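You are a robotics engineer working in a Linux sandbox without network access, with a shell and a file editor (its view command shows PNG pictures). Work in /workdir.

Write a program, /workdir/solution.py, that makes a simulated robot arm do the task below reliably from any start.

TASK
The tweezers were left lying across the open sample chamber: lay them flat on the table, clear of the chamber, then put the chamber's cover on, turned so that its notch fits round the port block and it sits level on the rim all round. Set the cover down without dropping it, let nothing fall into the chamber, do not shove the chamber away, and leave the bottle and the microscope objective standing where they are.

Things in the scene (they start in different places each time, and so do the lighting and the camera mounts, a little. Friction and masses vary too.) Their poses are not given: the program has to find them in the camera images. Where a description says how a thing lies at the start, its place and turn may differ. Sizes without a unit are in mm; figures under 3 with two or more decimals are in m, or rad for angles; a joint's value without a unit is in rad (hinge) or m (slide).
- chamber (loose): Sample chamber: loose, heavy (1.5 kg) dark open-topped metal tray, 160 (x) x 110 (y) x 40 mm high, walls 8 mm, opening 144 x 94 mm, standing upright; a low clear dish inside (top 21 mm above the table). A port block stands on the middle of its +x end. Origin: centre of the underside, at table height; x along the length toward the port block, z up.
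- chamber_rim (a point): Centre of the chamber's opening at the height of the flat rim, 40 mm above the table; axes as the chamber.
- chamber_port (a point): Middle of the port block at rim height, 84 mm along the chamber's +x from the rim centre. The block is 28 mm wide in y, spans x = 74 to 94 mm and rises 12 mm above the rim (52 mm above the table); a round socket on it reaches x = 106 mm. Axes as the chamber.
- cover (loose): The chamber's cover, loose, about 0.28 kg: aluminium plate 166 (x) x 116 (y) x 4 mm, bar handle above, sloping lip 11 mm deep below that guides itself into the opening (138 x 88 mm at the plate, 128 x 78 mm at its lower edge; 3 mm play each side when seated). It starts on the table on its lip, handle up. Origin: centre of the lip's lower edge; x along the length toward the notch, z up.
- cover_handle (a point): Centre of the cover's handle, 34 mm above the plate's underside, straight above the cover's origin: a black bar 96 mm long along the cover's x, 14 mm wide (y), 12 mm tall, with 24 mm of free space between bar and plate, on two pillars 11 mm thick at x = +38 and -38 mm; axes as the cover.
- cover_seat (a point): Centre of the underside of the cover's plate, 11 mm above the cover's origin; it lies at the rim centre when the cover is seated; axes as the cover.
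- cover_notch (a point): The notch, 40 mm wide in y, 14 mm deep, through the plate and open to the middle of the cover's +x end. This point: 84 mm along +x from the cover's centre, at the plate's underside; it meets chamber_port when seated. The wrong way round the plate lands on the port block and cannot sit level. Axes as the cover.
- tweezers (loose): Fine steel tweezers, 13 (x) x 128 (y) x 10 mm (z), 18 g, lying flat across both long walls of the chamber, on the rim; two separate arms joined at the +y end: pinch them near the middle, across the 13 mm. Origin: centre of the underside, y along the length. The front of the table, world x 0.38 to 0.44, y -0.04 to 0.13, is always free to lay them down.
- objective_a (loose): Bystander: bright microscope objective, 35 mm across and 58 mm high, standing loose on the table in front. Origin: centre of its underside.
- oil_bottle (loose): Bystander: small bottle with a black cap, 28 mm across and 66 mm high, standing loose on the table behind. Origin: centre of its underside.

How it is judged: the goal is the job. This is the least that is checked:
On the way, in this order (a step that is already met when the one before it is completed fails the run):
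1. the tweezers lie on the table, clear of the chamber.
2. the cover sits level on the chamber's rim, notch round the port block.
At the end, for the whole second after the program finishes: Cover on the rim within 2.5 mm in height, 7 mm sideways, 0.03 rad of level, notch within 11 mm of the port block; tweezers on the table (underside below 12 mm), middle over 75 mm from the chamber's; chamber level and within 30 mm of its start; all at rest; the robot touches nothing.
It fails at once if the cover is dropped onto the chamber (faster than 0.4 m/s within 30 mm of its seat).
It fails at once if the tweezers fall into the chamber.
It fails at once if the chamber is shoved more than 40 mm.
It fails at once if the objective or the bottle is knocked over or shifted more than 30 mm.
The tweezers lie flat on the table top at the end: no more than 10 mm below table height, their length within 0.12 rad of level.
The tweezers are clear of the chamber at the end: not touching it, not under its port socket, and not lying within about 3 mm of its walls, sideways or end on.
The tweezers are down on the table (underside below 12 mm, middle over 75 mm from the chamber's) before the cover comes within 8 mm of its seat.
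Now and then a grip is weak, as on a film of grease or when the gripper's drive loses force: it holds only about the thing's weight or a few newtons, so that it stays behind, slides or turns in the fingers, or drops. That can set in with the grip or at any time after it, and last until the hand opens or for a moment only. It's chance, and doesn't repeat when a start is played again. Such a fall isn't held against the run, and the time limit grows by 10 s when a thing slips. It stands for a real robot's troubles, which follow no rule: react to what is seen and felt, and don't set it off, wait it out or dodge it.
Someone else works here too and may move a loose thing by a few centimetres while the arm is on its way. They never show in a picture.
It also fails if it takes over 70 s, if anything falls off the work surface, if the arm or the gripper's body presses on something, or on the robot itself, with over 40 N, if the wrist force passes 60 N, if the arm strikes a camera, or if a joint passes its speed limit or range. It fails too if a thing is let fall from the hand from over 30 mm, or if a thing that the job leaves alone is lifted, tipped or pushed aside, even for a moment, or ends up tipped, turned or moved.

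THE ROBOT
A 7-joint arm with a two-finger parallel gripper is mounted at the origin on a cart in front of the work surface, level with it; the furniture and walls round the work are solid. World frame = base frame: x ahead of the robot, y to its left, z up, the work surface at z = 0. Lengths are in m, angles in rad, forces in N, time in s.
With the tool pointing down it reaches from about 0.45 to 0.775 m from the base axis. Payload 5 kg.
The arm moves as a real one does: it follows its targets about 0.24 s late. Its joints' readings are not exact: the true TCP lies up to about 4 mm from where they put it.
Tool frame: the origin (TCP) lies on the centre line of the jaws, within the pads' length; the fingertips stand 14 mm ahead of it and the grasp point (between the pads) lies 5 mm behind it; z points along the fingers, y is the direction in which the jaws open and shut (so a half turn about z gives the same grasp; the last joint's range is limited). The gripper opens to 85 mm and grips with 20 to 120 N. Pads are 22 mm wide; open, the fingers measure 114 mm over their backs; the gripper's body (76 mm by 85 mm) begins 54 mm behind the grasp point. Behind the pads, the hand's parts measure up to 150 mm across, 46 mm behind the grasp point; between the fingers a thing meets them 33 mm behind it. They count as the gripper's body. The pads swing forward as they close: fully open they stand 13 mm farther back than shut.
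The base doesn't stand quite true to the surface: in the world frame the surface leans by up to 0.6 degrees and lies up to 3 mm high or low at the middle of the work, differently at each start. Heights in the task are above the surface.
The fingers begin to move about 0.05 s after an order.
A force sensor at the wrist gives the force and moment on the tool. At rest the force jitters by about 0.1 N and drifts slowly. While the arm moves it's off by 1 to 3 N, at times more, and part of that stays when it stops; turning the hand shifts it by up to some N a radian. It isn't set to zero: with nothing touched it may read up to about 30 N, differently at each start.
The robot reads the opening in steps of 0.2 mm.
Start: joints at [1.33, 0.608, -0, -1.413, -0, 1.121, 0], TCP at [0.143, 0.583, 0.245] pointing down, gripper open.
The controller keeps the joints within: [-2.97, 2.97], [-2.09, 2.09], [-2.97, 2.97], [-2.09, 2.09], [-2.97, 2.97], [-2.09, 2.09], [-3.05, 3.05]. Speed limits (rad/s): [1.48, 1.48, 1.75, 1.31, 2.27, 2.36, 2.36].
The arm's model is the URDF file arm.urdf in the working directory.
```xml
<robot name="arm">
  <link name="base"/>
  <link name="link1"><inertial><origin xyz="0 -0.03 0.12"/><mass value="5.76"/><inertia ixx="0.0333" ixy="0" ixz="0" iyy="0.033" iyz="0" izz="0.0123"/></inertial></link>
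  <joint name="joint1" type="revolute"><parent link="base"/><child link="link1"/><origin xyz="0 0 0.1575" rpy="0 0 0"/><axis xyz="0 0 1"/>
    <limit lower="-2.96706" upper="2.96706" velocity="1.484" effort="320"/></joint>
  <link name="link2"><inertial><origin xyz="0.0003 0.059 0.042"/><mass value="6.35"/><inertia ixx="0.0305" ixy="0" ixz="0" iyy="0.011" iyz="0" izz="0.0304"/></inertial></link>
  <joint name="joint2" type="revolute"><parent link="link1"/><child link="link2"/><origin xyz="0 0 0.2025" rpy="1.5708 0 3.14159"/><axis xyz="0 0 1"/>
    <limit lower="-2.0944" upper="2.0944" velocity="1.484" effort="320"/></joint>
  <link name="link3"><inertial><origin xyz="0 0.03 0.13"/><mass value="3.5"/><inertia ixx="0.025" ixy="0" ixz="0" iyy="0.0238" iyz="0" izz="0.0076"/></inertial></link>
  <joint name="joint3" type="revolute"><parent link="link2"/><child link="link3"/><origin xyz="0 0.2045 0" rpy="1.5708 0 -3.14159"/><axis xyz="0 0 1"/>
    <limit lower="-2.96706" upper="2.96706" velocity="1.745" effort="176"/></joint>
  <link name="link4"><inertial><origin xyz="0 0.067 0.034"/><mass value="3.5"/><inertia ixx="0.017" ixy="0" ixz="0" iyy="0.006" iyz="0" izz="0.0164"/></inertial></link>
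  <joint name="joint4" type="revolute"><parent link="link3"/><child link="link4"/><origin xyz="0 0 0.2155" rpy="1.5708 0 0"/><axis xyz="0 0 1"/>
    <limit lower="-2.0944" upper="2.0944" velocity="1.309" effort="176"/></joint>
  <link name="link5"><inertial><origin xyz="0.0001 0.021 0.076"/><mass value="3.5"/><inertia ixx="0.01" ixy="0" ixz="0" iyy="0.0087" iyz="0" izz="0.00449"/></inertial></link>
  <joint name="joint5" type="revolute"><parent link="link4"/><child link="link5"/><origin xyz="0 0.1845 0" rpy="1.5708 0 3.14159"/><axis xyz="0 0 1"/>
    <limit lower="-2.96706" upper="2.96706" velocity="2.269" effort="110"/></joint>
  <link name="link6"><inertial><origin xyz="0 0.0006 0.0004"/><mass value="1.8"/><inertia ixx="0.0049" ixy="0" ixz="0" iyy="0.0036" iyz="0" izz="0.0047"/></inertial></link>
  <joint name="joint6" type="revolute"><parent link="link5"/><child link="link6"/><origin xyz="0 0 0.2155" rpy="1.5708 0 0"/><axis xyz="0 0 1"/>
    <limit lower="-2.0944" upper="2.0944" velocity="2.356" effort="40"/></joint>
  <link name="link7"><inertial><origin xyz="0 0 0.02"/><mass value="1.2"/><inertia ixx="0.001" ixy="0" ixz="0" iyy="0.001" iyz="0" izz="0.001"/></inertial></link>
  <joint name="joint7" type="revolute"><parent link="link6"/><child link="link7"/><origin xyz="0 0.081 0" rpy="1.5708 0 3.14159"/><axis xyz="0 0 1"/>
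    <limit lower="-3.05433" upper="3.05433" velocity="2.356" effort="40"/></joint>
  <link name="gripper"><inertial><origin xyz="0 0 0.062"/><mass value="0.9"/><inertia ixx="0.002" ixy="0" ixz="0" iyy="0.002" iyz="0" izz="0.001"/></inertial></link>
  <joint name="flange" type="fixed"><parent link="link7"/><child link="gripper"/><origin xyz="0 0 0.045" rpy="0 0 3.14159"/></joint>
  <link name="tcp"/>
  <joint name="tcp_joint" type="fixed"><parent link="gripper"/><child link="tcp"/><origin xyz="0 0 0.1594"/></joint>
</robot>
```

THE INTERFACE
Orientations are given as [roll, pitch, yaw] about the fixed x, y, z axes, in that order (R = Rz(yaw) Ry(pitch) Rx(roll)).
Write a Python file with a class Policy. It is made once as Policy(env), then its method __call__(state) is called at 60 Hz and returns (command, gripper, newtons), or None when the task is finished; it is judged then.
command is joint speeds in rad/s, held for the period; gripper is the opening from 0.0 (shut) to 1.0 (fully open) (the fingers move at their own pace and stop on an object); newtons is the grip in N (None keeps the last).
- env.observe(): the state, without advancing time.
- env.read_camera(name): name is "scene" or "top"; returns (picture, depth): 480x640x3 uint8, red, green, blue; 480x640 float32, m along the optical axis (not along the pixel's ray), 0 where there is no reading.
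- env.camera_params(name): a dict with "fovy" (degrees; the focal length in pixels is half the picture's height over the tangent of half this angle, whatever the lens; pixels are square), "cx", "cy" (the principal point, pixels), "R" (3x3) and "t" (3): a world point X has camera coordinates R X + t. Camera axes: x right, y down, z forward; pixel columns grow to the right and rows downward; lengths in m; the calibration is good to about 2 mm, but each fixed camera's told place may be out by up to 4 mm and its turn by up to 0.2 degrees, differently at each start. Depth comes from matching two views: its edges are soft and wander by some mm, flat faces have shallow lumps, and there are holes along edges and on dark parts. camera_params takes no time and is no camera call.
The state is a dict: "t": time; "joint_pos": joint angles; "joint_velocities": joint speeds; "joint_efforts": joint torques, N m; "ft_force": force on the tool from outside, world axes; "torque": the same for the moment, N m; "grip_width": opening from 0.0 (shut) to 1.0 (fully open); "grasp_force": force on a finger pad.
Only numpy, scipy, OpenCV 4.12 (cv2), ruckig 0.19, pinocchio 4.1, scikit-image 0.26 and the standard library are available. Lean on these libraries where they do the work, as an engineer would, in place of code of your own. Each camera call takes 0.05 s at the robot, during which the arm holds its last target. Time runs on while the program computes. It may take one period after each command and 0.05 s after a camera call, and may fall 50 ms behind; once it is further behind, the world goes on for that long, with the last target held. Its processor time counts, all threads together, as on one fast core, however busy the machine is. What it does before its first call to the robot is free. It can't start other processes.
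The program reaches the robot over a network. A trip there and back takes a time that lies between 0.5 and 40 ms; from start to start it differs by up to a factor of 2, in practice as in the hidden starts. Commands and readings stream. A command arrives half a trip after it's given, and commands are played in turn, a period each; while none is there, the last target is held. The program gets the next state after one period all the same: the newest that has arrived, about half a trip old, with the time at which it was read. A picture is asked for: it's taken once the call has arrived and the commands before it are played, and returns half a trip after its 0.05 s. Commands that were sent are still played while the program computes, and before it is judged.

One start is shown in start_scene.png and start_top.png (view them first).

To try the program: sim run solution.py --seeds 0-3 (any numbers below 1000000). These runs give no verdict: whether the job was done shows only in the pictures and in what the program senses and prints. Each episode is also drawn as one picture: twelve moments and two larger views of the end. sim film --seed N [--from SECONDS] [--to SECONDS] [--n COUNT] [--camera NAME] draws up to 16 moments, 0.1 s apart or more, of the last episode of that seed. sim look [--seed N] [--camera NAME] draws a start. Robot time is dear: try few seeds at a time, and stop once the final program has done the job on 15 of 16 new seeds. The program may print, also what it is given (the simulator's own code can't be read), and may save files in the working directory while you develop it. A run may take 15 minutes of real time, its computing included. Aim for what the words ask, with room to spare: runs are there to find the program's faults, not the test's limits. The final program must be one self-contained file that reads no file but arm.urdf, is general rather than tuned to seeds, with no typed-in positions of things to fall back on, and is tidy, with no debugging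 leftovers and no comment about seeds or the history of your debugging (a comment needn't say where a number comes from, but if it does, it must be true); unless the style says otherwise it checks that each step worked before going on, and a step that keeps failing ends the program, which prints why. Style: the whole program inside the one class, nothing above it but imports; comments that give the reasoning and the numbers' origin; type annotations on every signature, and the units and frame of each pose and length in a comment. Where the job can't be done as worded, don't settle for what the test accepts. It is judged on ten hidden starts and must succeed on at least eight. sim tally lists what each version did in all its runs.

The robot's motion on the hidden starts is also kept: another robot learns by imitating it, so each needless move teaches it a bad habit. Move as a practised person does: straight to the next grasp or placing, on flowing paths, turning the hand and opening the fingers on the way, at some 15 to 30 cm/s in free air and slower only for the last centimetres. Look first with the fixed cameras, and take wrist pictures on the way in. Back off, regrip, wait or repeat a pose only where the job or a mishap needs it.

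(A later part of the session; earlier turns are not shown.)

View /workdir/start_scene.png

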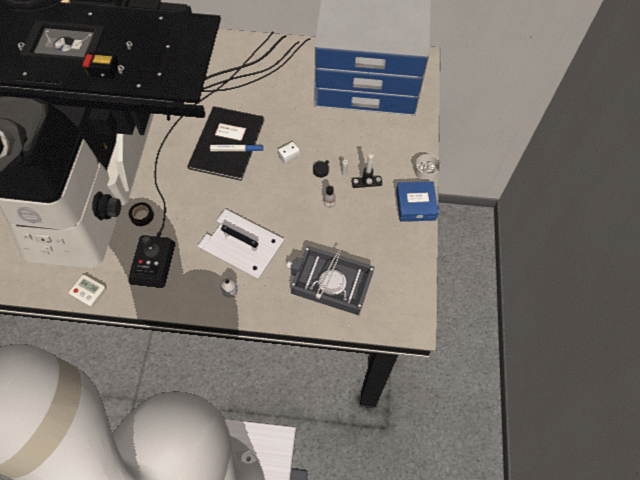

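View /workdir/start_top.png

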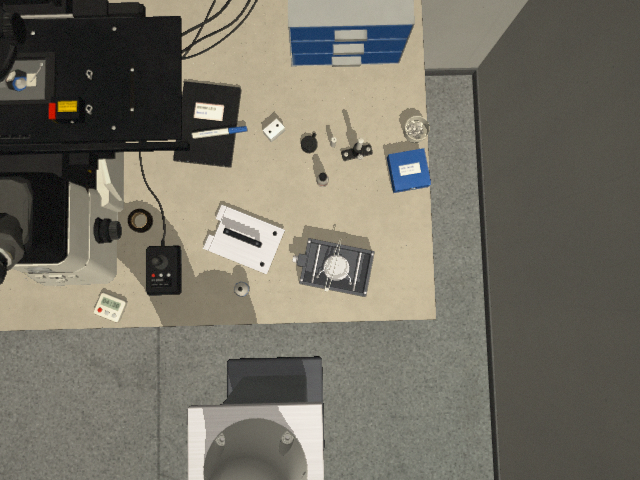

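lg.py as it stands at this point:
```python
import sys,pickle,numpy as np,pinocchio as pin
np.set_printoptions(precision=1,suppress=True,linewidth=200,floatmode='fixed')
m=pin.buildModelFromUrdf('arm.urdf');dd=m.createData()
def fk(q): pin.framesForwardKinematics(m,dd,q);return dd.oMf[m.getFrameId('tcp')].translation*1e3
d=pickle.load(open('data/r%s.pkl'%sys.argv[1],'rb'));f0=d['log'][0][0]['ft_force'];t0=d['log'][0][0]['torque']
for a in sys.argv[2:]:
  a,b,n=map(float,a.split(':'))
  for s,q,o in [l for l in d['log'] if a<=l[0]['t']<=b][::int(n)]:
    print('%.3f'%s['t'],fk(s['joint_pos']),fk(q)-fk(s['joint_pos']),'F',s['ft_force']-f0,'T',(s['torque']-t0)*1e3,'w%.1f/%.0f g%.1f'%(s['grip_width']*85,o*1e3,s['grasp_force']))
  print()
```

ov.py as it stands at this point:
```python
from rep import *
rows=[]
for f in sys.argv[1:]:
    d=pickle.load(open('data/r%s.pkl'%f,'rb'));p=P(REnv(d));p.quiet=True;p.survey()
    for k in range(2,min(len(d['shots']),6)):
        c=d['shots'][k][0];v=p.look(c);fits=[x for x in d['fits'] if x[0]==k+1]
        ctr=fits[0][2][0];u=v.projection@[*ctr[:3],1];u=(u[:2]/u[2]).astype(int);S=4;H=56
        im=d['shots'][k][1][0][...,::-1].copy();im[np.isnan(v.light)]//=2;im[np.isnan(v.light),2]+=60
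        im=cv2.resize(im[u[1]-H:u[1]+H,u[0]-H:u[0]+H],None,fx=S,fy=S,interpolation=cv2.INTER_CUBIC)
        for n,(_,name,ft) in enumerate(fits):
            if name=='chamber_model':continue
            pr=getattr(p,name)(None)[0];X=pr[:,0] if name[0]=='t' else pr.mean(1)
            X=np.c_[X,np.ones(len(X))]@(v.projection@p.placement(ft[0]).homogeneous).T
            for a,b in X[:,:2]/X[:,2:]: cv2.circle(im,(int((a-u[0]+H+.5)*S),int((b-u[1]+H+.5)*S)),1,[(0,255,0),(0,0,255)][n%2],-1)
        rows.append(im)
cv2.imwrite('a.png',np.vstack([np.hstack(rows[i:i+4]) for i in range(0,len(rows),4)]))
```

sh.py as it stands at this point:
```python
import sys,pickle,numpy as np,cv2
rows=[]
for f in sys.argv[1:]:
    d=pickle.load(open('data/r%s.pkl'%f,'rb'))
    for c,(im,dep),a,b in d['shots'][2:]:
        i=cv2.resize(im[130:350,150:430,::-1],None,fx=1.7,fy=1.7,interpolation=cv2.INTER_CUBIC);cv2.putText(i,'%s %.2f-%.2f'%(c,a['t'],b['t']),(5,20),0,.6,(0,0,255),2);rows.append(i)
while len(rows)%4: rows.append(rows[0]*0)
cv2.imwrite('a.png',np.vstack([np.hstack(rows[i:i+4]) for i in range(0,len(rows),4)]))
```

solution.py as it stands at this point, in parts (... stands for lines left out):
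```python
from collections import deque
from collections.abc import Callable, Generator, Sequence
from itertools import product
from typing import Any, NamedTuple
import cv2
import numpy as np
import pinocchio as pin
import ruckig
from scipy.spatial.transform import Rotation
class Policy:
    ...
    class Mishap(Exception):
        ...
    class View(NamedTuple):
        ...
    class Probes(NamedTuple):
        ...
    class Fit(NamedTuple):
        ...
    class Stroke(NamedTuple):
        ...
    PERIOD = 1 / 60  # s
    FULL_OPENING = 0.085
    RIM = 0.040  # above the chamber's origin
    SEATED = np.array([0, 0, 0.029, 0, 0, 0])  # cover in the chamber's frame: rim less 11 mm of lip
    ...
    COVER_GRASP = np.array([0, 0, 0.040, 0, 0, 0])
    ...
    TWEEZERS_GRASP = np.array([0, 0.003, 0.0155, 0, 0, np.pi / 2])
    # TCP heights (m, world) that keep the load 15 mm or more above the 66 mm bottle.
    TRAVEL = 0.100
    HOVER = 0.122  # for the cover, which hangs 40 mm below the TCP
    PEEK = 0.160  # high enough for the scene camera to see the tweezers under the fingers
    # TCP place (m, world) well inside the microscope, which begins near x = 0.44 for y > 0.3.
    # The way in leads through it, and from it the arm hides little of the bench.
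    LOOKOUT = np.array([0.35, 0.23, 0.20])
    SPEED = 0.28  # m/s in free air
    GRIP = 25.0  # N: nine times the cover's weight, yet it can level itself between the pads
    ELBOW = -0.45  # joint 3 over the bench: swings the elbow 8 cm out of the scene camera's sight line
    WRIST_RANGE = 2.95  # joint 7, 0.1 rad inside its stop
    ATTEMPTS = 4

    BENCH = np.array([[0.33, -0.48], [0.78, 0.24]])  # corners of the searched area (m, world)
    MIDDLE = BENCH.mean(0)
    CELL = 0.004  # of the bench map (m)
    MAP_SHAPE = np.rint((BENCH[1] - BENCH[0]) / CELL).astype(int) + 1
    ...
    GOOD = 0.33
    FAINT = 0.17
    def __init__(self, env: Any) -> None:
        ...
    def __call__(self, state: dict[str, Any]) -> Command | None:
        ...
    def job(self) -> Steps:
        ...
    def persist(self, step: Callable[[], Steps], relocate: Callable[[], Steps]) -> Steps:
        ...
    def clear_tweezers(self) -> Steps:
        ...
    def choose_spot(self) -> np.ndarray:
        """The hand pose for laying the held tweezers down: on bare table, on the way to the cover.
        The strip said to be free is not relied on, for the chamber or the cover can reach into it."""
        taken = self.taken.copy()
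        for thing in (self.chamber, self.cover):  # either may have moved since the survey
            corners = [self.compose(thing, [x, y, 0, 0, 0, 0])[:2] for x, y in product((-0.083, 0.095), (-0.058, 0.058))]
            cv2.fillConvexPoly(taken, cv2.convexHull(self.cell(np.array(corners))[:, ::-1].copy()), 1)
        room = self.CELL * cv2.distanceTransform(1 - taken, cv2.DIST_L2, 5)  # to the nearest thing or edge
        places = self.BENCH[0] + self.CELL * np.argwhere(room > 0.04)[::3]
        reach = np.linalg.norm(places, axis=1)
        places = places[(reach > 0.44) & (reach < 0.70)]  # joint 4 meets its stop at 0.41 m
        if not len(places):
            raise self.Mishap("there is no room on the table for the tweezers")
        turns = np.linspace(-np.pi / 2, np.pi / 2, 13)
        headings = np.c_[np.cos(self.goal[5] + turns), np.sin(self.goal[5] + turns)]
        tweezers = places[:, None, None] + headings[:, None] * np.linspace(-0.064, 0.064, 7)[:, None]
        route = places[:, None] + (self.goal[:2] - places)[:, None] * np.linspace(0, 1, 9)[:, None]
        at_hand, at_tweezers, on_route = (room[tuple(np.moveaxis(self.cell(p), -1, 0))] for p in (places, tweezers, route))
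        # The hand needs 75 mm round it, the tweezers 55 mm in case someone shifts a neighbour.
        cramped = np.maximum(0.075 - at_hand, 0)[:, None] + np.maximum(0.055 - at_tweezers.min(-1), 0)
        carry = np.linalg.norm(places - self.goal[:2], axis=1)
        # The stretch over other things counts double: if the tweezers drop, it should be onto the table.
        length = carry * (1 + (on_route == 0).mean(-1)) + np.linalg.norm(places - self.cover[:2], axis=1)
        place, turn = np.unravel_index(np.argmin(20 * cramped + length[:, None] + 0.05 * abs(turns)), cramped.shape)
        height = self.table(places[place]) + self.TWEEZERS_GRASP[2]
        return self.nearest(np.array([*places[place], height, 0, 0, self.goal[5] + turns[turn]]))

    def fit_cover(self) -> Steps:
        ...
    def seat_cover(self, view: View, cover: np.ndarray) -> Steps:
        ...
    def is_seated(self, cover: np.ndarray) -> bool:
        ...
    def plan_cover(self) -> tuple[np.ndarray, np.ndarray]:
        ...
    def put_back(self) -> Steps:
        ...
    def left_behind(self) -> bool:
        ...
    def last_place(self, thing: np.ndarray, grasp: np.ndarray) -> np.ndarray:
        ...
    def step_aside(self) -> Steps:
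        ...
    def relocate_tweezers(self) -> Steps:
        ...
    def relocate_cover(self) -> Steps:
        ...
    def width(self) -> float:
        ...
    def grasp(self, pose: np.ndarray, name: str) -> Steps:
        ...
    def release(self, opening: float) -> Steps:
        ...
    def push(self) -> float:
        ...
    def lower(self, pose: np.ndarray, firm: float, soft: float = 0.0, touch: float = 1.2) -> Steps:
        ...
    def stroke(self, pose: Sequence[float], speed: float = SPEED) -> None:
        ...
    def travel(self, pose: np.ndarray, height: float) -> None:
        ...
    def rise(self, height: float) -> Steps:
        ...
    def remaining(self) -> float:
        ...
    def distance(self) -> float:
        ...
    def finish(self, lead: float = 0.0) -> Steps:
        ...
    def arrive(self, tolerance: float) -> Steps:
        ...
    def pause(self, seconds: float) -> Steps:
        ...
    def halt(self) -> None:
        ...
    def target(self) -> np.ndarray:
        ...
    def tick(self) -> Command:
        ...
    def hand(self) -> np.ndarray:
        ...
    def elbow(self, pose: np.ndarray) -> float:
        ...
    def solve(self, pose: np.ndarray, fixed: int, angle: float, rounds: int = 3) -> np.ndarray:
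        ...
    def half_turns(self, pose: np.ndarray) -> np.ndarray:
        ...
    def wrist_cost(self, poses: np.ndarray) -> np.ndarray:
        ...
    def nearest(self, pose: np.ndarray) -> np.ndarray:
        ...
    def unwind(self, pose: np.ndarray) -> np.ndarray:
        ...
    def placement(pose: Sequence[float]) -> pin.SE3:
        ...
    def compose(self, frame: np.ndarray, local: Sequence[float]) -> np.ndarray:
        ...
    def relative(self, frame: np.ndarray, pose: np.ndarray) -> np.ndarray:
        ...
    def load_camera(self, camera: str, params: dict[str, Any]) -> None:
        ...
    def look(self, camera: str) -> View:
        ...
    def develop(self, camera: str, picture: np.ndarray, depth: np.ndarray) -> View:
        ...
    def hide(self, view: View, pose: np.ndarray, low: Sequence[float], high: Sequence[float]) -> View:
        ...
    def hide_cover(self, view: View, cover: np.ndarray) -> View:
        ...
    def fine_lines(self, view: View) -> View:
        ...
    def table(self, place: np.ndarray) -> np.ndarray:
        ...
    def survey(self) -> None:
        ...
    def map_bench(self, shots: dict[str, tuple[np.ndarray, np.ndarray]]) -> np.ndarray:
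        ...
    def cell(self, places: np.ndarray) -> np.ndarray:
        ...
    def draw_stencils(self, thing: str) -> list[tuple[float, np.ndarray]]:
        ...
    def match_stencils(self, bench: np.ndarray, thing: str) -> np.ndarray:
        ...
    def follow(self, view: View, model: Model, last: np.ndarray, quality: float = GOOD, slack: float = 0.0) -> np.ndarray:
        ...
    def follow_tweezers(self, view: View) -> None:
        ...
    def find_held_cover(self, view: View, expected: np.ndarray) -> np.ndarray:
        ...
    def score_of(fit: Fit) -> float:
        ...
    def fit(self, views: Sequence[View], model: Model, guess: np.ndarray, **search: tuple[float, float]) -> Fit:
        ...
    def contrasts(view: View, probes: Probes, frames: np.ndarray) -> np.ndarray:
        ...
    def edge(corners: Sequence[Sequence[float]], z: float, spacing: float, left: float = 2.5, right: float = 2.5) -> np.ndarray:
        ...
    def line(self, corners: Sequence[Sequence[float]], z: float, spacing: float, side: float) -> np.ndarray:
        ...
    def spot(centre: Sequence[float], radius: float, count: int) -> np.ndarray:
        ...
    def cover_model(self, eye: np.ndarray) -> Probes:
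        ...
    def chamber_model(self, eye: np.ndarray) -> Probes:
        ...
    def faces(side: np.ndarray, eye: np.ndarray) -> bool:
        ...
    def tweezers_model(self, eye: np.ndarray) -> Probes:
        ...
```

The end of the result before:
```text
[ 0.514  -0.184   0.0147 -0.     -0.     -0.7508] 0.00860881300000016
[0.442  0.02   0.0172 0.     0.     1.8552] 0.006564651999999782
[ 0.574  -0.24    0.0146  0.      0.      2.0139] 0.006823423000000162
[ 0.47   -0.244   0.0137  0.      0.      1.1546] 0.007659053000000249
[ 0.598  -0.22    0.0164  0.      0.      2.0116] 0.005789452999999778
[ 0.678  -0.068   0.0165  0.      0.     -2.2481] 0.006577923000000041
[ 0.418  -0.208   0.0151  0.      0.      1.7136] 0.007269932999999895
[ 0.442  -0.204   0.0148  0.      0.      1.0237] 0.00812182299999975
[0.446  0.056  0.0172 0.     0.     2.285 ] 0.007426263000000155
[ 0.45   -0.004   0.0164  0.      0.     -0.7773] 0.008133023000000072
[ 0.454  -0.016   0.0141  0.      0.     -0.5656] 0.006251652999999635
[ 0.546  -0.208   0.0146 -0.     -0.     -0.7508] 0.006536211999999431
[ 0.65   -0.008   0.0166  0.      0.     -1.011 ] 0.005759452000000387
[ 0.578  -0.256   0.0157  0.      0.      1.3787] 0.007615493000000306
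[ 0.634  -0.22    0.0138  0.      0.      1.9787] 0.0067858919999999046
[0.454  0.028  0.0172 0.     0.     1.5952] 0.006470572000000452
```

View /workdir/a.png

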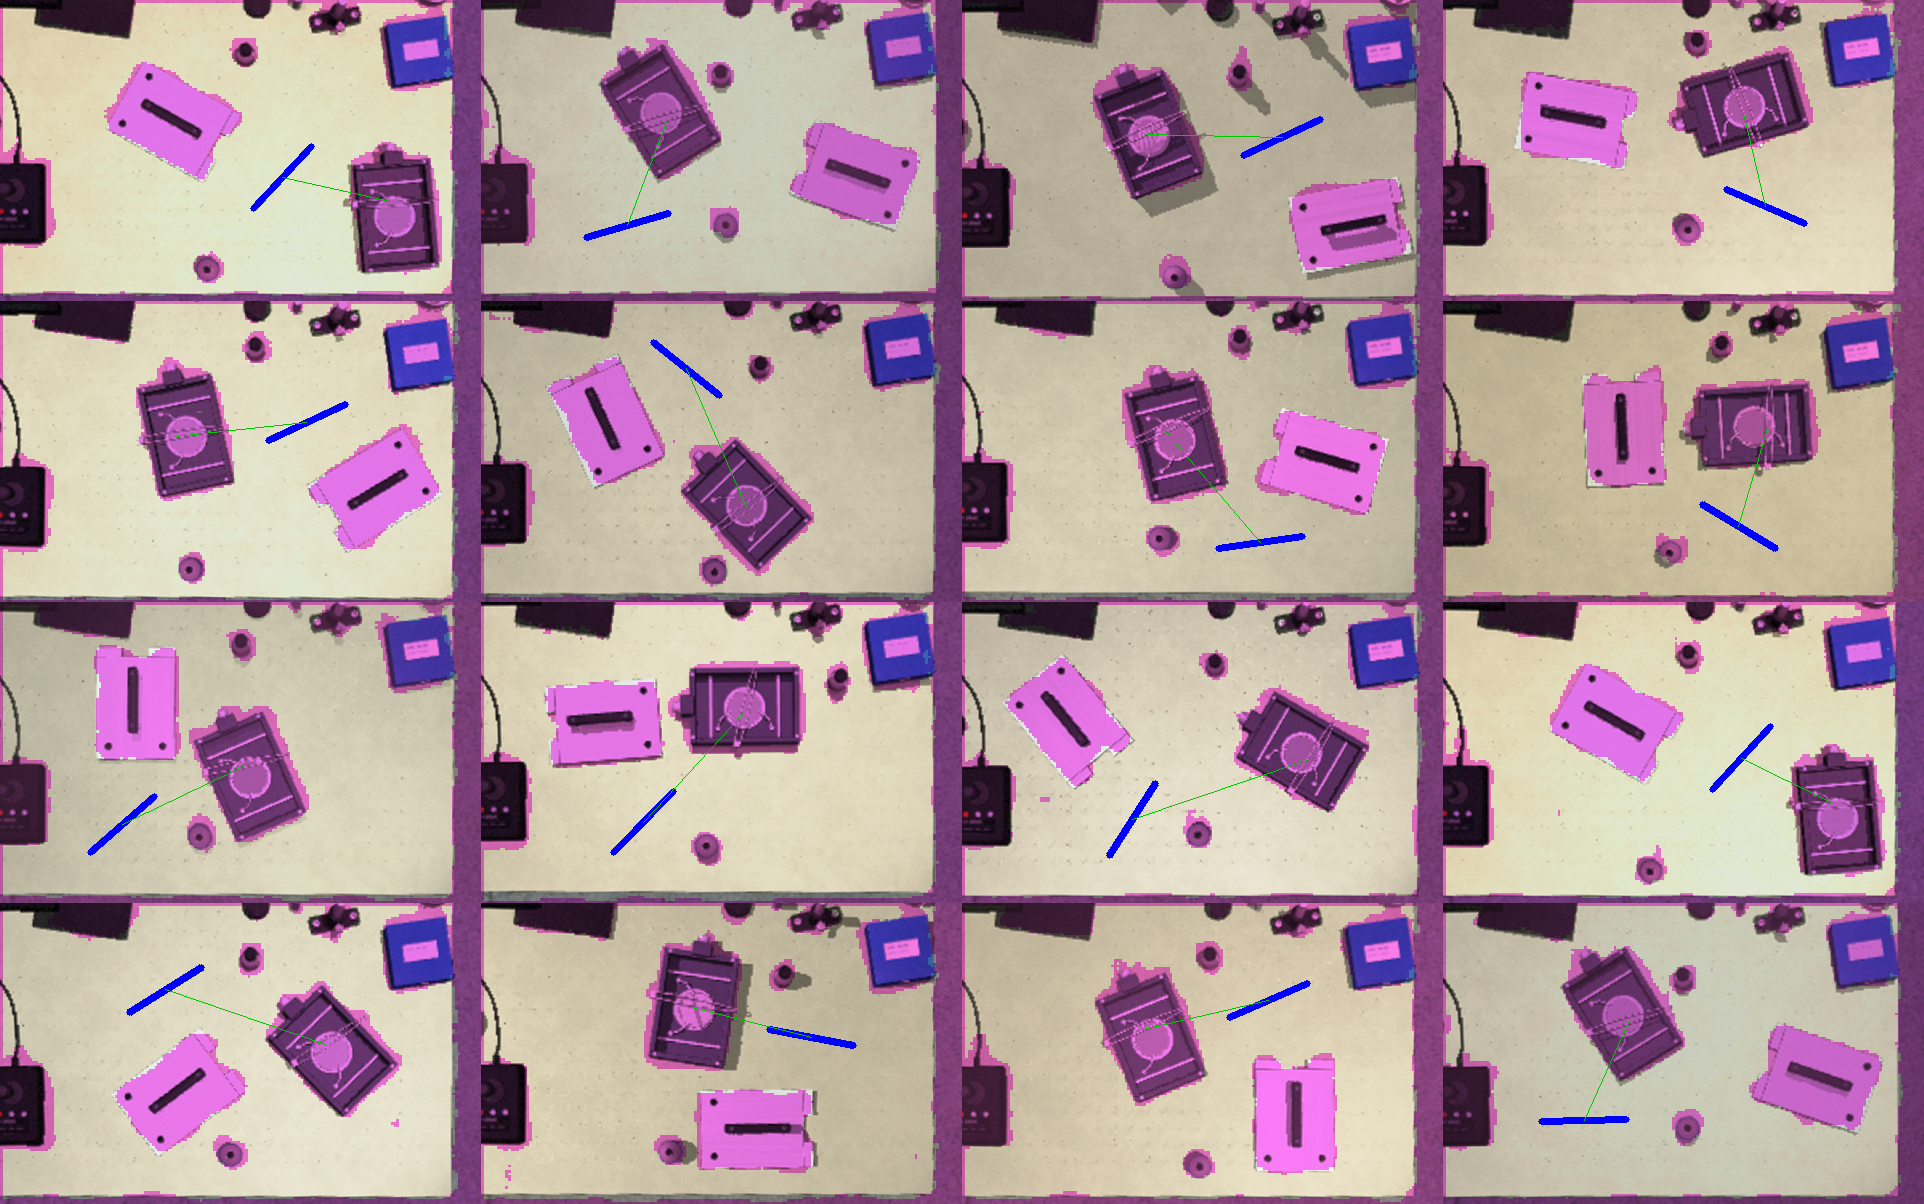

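```bash
cd /workdir; python - <<'E'
exec(open('ed.py').read())
R("""        places = places[(reach > 0.44) & (reach < 0.70)]  # joint 4 meets its stop at 0.41 m
""","""        beside_stage = np.linalg.norm(np.maximum(self.STAGE - places, 0), axis=1) < 0.13  # about two wrist radii
        places = places[(reach > 0.44) & (reach < 0.70) & ~beside_stage]  # joint 4 meets its stop at 0.41 m
""")
R("    SPEED = 0.28","    STAGE = np.array([0.70, 0.11])  # near right corner of the microscope's stage, at wrist height (m, world)\n    SPEED = 0.28")
save()
E
cat solution.py dbg.txt > dev.py; for s in 8 12 15-18; do sim run dev.py --seeds $s | grep -v "chamb d"; done
```

```text
seed 8: ran (21.4 s, 0.41 s of it while the program computed)
  peaks (forces smoothed over 0.04 s; joint_speed as a share of its limit): {'wrist_N': 7.68, 'joint_speed': 0.66}; upsets: ['cover was moved 16 mm at 6.3 s']
  printed:
    /workdir/data/r1335242.pkl
    3.23 tweez d [ 0  0  0  0  0 -3] S23 q0.34 s1.003.23 tweez d [ 0  0  0  0  0 -4] S23 q0.34 s1.00
    8.74 lower gap 1.3
    10.44 cover d [  2   2   0   0   0 -27] S-7 q0.04 s0.8210.44 cover d [ 9 13  0  0  0  0] S47 q0.64 s0.81
    16.40 cover d [ 2 -2  0  0  0  0] S43 q0.70 s0.65
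    16.40 cover d [0 0 0 0 4 0] S43 q0.70 s0.65
    18.95 lower gap 1.1
    20.08 cover d [ 0 -1  0  0  0  6] S50 q0.73 s0.72
    Done: the tweezers are on the table and the cover is seated.
seed 8 drawn, picture: /workdir/pics/film_28_8.png
1 run
seed 12: ran (23.02 s, 0.47 s of it while the program computed)
  peaks (forces smoothed over 0.04 s; joint_speed as a share of its limit): {'wrist_N': 9.92, 'joint_speed': 0.63}
  printed:
    /workdir/data/r1349274.pkl
    4.19 tweez d [-1  1  0  0  0 -1] S24 q0.35 s0.964.19 tweez d [0 0 0 0 0 0] S23 q0.35 s0.96
    9.95 lower gap 1.3
    11.66 cover d [-1  0  0  0  0 -7] S58 q0.70 s0.8911.66 cover d [-1  0  0  0  0 -8] S58 q0.70 s0.89
    17.74 cover d [1 0 0 0 0 0] S41 q0.66 s0.67
    17.74 cover d [-1  0  0  0 15  0] S41 q0.66 s0.67
    20.57 lower gap -0.1
    21.70 cover d [ 0  0  0  0  0 -3] S52 q0.75 s0.73
    Done: the tweezers are on the table and the cover is seated.
seed 12 drawn, picture: /workdir/pics/film_29_12.png
1 run
seed 15: ran (23.07 s, 0.38 s of it while the program computed)
  peaks (forces smoothed over 0.04 s; joint_speed as a share of its limit): {'wrist_N': 9.62, 'joint_speed': 0.73}
  printed:
    /workdir/data/r1317539.pkl
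    3.60 tweez d [ -2   2   0   0   0 -18] S21 q0.38 s0.783.60 tweez d [ -2   2   0   0   0 -15] S21 q0.38 s0.78
    9.07 lower gap 2.2
    12.16 cover d [ 0  0  0  0  0 -7] S38 q0.62 s0.6712.16 cover d [ 0  0  0  0  0 -8] S38 q0.62 s0.67
    16.65 cover d [-2  0  0  0  0  0] S35 q0.66 s0.58
    16.65 cover d [ 0  0  0  0 -8  0] S35 q0.66 s0.58
    17.52 lower gap 16.6
    17.60 cover d [9 4 0 0 0 0] S34 q0.67 s0.55
    17.60 cover d [ 0  0  0  0 15  0] S35 q0.68 s0.55
    17.60 cover d [7 3 0 0 0 0] S34 q0.68 s0.54
    17.60 cover d [  11    4    0    0 -232    0] S35 q0.70 s0.54
    20.63 lower gap -2.4
    21.75 cover d [ -5  -2   0   0   0 -16] S45 q0.67 s0.73
    Done: the tweezers are on the table and the cover is seated.
seed 16: ran (21.41 s, 0.5 s of it while the program computed)
  peaks (forces smoothed over 0.04 s; joint_speed as a share of its limit): {'wrist_N': 7.48, 'joint_speed': 0.76}; upsets: ['cover was moved 20 mm at 3.2 s']
  printed:
    /workdir/data/r1355714.pkl
    4.20 tweez d [-1  1  0  0  0 -9] S36 q0.46 s1.004.20 tweez d [-1  1  0  0  0 -7] S36 q0.46 s1.00
    10.07 lower gap 1.9
    12.41 cover d [-1  3  0  0  0 -9] S5 q0.18 s0.7312.41 cover d [20 -4  0  0  0  0] S43 q0.61 s0.78
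    16.54 cover d [ 1 -1  0  0  0  0] S41 q0.67 s0.66
    16.54 cover d [  0   0   0   0 -19   0] S41 q0.67 s0.66
    18.94 lower gap 1.7
    20.09 cover d [ 0  0  0  0  0 -3] S49 q0.73 s0.71
    Done: the tweezers are on the table and the cover is seated.
seed 17: ran (25.42 s, 1.12 s of it while the program computed)
  peaks (forces smoothed over 0.04 s; joint_speed as a share of its limit): {'wrist_N': 8.55, 'joint_speed': 0.65}
  printed:
    /workdir/data/r1329235.pkl
    3.19 tweez d [  1  -3   0   0   0 -22] S28 q0.38 s1.003.19 tweez d [  1  -3   0   0   0 -23] S28 q0.38 s1.00
    8.08 lower gap 9.6
    10.27 lower gap 2.0
    Attempt 1 at 10.4 s: the tweezers did not touch down at the table's height.
    13.07 cover d [0 0 0 0 0 1] S60 q0.65 s1.0013.07 cover d [0 0 0 0 0 0] S60 q0.65 s1.00
    13.07 tweez d [-3 10  0  0  0 10] S20 q0.21 s1.00
    13.07 tweez d [6 8 0 0 0 0] S9 q0.16 s1.00
    13.07 tweez d [-10   8   0   0   0   0] S3 q0.13 s1.00
    13.07 tweez d [   7   62    0    0    0 -355] S-2 q0.11 s1.00
    13.07 tweez d [-25   4   0   0   0  20] S18 q0.20 s1.00
    13.07 tweez d [-16   2   0   0   0 -10] S5 q0.14 s1.00
    16.10 cover d [0 0 0 0 0 1] S46 q0.69 s0.7316.10 cover d [0 0 0 0 0 0] S46 q0.69 s0.73
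    20.16 cover d [-3  1  0  0  0  0] S39 q0.67 s0.63
    20.16 cover d [-2 -2  0  0 41  0] S40 q0.67 s0.65
    23.01 lower gap -0.3
    24.11 cover d [ 0  0  0  0  0 -6] S49 q0.71 s0.73
    Done: the tweezers are on the table and the cover is seated.
seed 18: ran (21.13 s, 0.43 s of it while the program computed)
  peaks (forces smoothed over 0.04 s; joint_speed as a share of its limit): {'wrist_N': 9.86, 'joint_speed': 0.47}; upsets: ['cover was moved 35 mm at 7.6 s']
  printed:
    /workdir/data/r1342693.pkl
    4.30 tweez d [  0  -1   0   0   0 -15] S3 q0.15 s0.904.30 tweez d [  7   5   0   0   0 210] S15 q0.37 s0.58
    9.84 lower gap 1.6
    11.64 cover d [  3   2   0   0   0 -21] S-2 q0.09 s0.6811.64 cover d [30 17  0  0  0 -4] S30 q0.63 s0.52
    16.23 cover d [0 2 0 0 0 0] S39 q0.69 s0.60
    16.23 cover d [  1   0   0   0 -34   0] S39 q0.69 s0.61
    18.68 lower gap 1.2
    19.82 cover d [ 0 -1  0  0  0 -9] S42 q0.66 s0.69
    Done: the tweezers are on the table and the cover is seated.
seed 15 drawn, picture: /workdir/pics/film_33_15.png
seed 16 drawn, picture: /workdir/pics/film_33_16.png
seed 17 drawn, picture: /workdir/pics/film_33_17.png
seed 18 drawn, picture: /workdir/pics/film_33_18.png
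4 run
```

```bash
cd /workdir; python lg.py 1317539 17.0:17.9:2 20.2:20.9:4; python lg.py 1329235 7.6:10.4:5;  python ov.py 1342693 1317539; cp a.png b.png; python sh.py 1329235
```

View /workdir/b.png

View /workdir/a.png

```text
17.000 [619.7 -13.3 118.4] [  1.2   0.1 -24.7] F [-1.8 -1.6 -1.8] T [-272.6   10.2 -166.7] w13.3/0 g25.8
17.033 [619.9 -13.2 116.5] [  1.0   0.1 -26.4] F [-1.5 -1.5 -2.0] T [-270.7   14.8 -156.8] w13.3/0 g25.8
17.067 [620.1 -13.2 114.2] [  0.7   0.0 -27.0] F [-1.6 -1.3 -2.2] T [-274.6   11.6 -167.1] w13.3/0 g25.8
17.100 [620.3 -13.1 111.5] [  0.6   0.0 -26.3] F [-1.7 -1.2 -2.4] T [-280.4    3.4 -167.4] w13.3/0 g25.8
17.133 [620.4 -13.1 108.5] [  0.4  -0.0 -24.5] F [-1.5 -1.3 -2.9] T [-279.0   18.4 -158.8] w13.3/0 g25.8
17.167 [620.5 -13.1 105.4] [  0.3  -0.0 -22.0] F [-1.8 -1.2 -3.0] T [-276.3   12.5 -162.9] w13.3/0 g25.8
17.200 [620.6 -13.1 102.2] [  0.3  -0.1 -19.0] F [-2.2 -1.0 -3.8] T [-275.9   13.5 -166.8] w13.3/0 g25.8
17.233 [620.6 -13.0  99.1] [  0.2  -0.1 -15.9] F [-2.0 -1.7 -4.0] T [-274.2   10.5 -167.5] w13.3/0 g25.8
17.267 [620.7 -13.0  96.3] [  0.2  -0.1 -13.3] F [-2.4 -1.2 -4.1] T [-273.5    3.6 -163.6] w13.3/0 g25.8
17.300 [620.7 -13.0  93.8] [  0.2  -0.1 -11.2] F [-2.1 -1.5 -4.4] T [-272.4   13.9 -167.2] w13.3/0 g25.8
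17.333 [620.7 -13.0  91.6] [ 0.2 -0.1 -9.5] F [-2.3 -1.8 -4.0] T [-269.6   14.3 -166.0] w13.3/0 g25.8
17.367 [620.7 -13.0  89.9] [ 0.2 -0.1 -8.1] F [-2.2 -1.6 -3.9] T [-269.7   21.9 -158.5] w13.3/0 g25.8
17.400 [620.7 -13.0  88.4] [ 0.2 -0.1 -7.0] F [-2.3 -1.8 -3.6] T [-270.0   11.1 -161.5] w13.3/0 g25.8
17.433 [620.7 -13.0  87.2] [ 0.2 -0.1 -6.2] F [-2.1 -1.7 -3.8] T [-281.7   11.3 -160.5] w13.3/0 g25.8
17.467 [620.7 -13.1  86.1] [ 0.2 -0.1 -5.5] F [-2.2 -1.8 -3.5] T [-273.7   15.7 -166.8] w13.3/0 g25.8
17.500 [620.7 -13.1  85.2] [ 0.2 -0.1 -5.0] F [-2.3 -2.1 -3.3] T [-312.8  120.9 -155.9] w13.3/0 g25.8
17.617 [620.4 -13.3  82.7] [0.4 0.2 2.1] F [-10.6  -3.9  -0.5] T [-515.9 1073.0 -140.7] w13.3/0 g25.9
17.650 [620.5 -13.2  82.2] [0.2 0.1 2.9] F [-6.1 -4.0 -2.6] T [-845.0 1021.1 -150.7] w13.3/0 g25.9
17.683 [620.4 -13.2  81.7] [0.3 0.1 4.0] F [-5.8 -3.0 -3.1] T [-654.7  895.8 -133.2] w13.3/0 g25.8
17.717 [620.4 -13.2  81.5] [0.3 0.2 4.9] F [-5.1 -2.9 -3.7] T [-638.1  752.5 -159.5] w13.3/0 g25.8
17.750 [620.4 -13.2  81.8] [0.3 0.1 5.4] F [-4.2 -2.6 -4.1] T [-554.0  666.2 -148.0] w13.3/0 g25.7
17.783 [620.4 -13.2  82.2] [0.3 0.1 5.5] F [-4.7 -2.8 -4.0] T [-575.4  728.4 -136.1] w13.3/0 g25.7
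17.817 [620.4 -13.2  82.7] [ 0.1 -0.0  5.1] F [-4.6 -2.5 -3.9] T [-556.4  704.5 -143.1] w13.3/0 g25.7
17.850 [620.4 -13.1  83.2] [-0.6 -0.3  4.6] F [-4.7 -2.5 -3.8] T [-548.0  667.8 -154.3] w13.3/0 g25.7
17.883 [620.4 -13.1  83.9] [-1.7 -0.8  3.9] F [-4.5 -2.3 -3.5] T [-518.8  613.2 -141.4] w13.3/0 g25.7

20.200 [613.3 -16.0  75.2] [ 0.1 -0.0 -1.0] F [-2.0 -1.3 -3.3] T [-285.5   11.1 -164.1] w13.3/0 g25.8
20.267 [613.4 -16.1  74.9] [ 0.1 -0.0 -1.0] F [-1.9 -1.1 -3.1] T [-280.1   -0.4 -168.3] w13.3/0 g25.8
20.333 [613.4 -16.0  74.7] [ 0.1 -0.0 -1.0] F [-1.8 -1.2 -3.1] T [-281.9   14.4 -166.3] w13.3/0 g25.8
20.400 [613.3 -16.0  74.4] [ 0.1 -0.0 -1.0] F [-1.6 -1.2 -3.3] T [-277.3   15.0 -158.0] w13.3/0 g25.8
20.467 [613.4 -16.0  74.1] [ 0.1 -0.0 -1.0] F [-1.5 -1.4 -3.2] T [-277.4   17.8 -155.0] w13.3/0 g25.8
20.533 [613.3 -16.0  73.9] [ 0.1 -0.0 -1.0] F [-1.7 -1.4 -3.1] T [-281.0   12.0 -164.0] w13.3/0 g25.8
20.600 [613.3 -16.0  73.6] [ 0.1 -0.0 -1.0] F [-1.4 -1.5 -2.4] T [-273.5   42.4 -159.6] w13.3/0 g25.8
20.667 [613.4 -16.1  73.4] [-0.0  0.0  0.1] F [-1.8 -1.7 -1.7] T [-257.8   69.2 -159.6] w13.3/45 g25.9
20.733 [613.4 -16.1  73.2] [-0.0  0.0  0.3] F [-2.2 -1.5 -0.0] T [-290.9   35.4 -168.2] w14.7/45 g0.0
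20.800 [613.4 -16.1  73.2] [-0.0  0.0  0.4] F [-1.7 -1.6  0.4] T [-274.7   20.3 -159.3] w24.0/45 g0.0
20.867 [613.4 -16.0  73.2] [-0.0 -0.0  1.2] F [-2.0 -1.5  0.5] T [-280.6   16.4 -158.7] w34.0/45 g0.0

7.600 [582.3 -82.9  69.9] [ -0.3  -1.1 -40.1] F [ 1.4 -1.3  0.1] T [ 100.8 -260.3  169.4] w10.9/0 g26.2
7.683 [582.3 -83.3  57.3] [ -0.3  -0.7 -31.5] F [ 1.4 -1.1 -1.0] T [ 113.7 -268.6  157.6] w10.9/0 g26.2
7.767 [582.3 -83.5  45.9] [ -0.3  -0.5 -20.6] F [ 1.5 -0.7 -1.0] T [ 103.2 -272.0  163.7] w10.9/0 g26.2
7.850 [582.2 -83.7  37.4] [ -0.2  -0.3 -12.8] F [ 1.9 -1.0 -1.8] T [ 107.5 -275.3  156.2] w10.9/0 g26.2
7.933 [582.0 -83.8  31.9] [-0.0 -0.2 -7.7] F [ 1.5 -0.6 -0.5] T [  98.7 -264.9  159.9] w10.9/0 g26.2
8.017 [582.0 -83.9  28.6] [-0.0 -0.1 -4.7] F [ 1.7 -1.5 -0.6] T [ 109.7 -270.2  161.6] w10.9/0 g26.2
8.100 [582.0 -83.9  26.6] [ 0.0 -0.0  0.3] F [ 1.6 -1.1 -0.1] T [ 111.8 -262.3  165.2] w10.9/0 g26.2
8.183 [582.0 -84.0  25.5] [ 1.5 -0.5  1.5] F [ 1.6 -1.2 -0.5] T [ 108.9 -249.3  163.1] w10.9/0 g26.2
8.267 [582.0 -84.0  25.6] [ 4.9 -1.5  1.3] F [ 1.5 -1.0  0.1] T [ 118.7 -259.4  171.5] w10.9/0 g26.2
8.350 [582.8 -84.2  26.1] [ 6.6 -2.1  0.8] F [ 1.1 -1.0 -0.1] T [ 125.0 -250.6  164.0] w10.9/0 g26.2
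8.433 [584.5 -84.7  26.4] [ 5.2 -1.6  0.5] F [ 1.0 -1.1 -0.5] T [ 111.7 -270.0  157.3] w10.9/0 g26.2
8.517 [586.4 -85.3  26.6] [ 3.3 -1.0 -0.4] F [ 1.7 -1.2 -0.1] T [ 101.5 -283.8  155.7] w10.9/0 g26.2
8.600 [587.8 -85.8  26.7] [ 1.9 -0.6 -1.5] F [ 1.5 -1.3 -0.1] T [ 102.0 -289.9  151.3] w10.9/0 g26.2
8.683 [588.6 -86.0  26.5] [ 1.0 -0.3 -2.2] F [ 1.4 -0.9 -0.1] T [ 106.5 -284.3  153.7] w10.9/0 g26.2
8.767 [589.1 -86.2  26.0] [ 0.6 -0.2 -1.9] F [ 1.4 -0.7 -0.0] T [ 103.7 -283.7  155.9] w10.9/0 g26.2
8.850 [589.3 -86.3  25.4] [ 0.3 -0.1 -1.6] F [ 1.5 -0.9 -0.3] T [ 113.1 -280.6  154.7] w10.9/0 g26.2
8.933 [589.5 -86.3  24.8] [ 0.2 -0.0 -1.4] F [ 1.4 -0.9 -0.3] T [ 113.8 -275.6  161.2] w10.9/0 g26.2
9.017 [589.6 -86.3  24.4] [ 0.1 -0.0 -1.3] F [ 1.5 -1.0 -0.3] T [ 113.9 -280.1  163.3] w10.9/0 g26.2
9.100 [589.6 -86.3  24.0] [ 0.1 -0.0 -1.2] F [ 1.6 -1.2 -0.2] T [ 119.7 -272.9  162.4] w10.9/0 g26.2
9.183 [589.6 -86.3  23.6] [ 0.0 -0.0 -1.1] F [ 1.6 -1.1 -0.2] T [ 111.6 -270.4  155.3] w10.9/0 g26.2
9.267 [589.6 -86.4  23.2] [ 0.0  0.0 -1.1] F [ 1.5 -0.8 -0.1] T [ 107.7 -269.5  151.7] w10.9/0 g26.2
9.350 [589.6 -86.3  22.9] [ 0.0 -0.0 -1.1] F [ 1.5 -1.1 -0.3] T [ 110.5 -262.9  150.7] w10.9/0 g26.2
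9.433 [589.6 -86.4  22.6] [ 0.0  0.0 -1.1] F [ 1.5 -1.0  0.1] T [ 112.9 -279.0  159.8] w10.9/0 g26.2
9.517 [589.6 -86.4  22.2] [ 0.0  0.0 -1.1] F [ 1.4 -0.9 -0.2] T [ 103.9 -278.0  155.2] w10.9/0 g26.2
9.600 [589.6 -86.4  21.9] [ 0.0  0.0 -1.1] F [ 1.3 -1.1 -0.1] T [ 108.5 -279.9  166.2] w10.9/0 g26.2
9.683 [589.6 -86.4  21.5] [ 0.0  0.0 -1.1] F [ 1.4 -0.9 -0.2] T [ 123.2 -276.2  156.0] w10.9/0 g26.2
9.767 [589.7 -86.4  21.2] [-0.0  0.0 -1.1] F [ 1.5 -0.9 -0.4] T [ 116.4 -269.3  158.7] w10.9/0 g26.2
9.850 [589.6 -86.4  20.9] [ 0.0 -0.0 -1.1] F [ 1.5 -0.9 -0.2] T [ 124.3 -271.3  160.8] w10.9/0 g26.2
9.933 [589.6 -86.4  20.6] [ 0.0 -0.0 -1.1] F [ 1.4 -1.1 -0.1] T [ 114.5 -278.2  156.6] w10.9/0 g26.2
10.017 [589.6 -86.4  20.2] [ 0.0  0.0 -1.1] F [ 1.2 -1.2 -0.0] T [ 109.9 -274.6  152.4] w10.9/0 g26.2
10.100 [589.6 -86.4  19.9] [ 0.0  0.0 -1.1] F [ 1.4 -1.0 -0.1] T [ 121.6 -274.6  158.2] w10.9/0 g26.2
10.183 [589.6 -86.4  19.6] [ 0.0 -0.0 -1.1] F [ 1.2 -1.0 -0.0] T [ 113.9 -279.9  157.2] w10.9/0 g26.2
10.267 [589.6 -86.4  19.2] [0.0 0.0 0.0] F [ 0.6 -0.8  3.5] T [ 146.3 -100.5  155.3] w10.9/30 g26.7
10.350 [589.7 -86.4  19.1] [-0.0  0.0  0.2] F [ 0.1 -0.9  7.1] T [167.9 -21.7 156.1] w11.4/30 g16.3
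```

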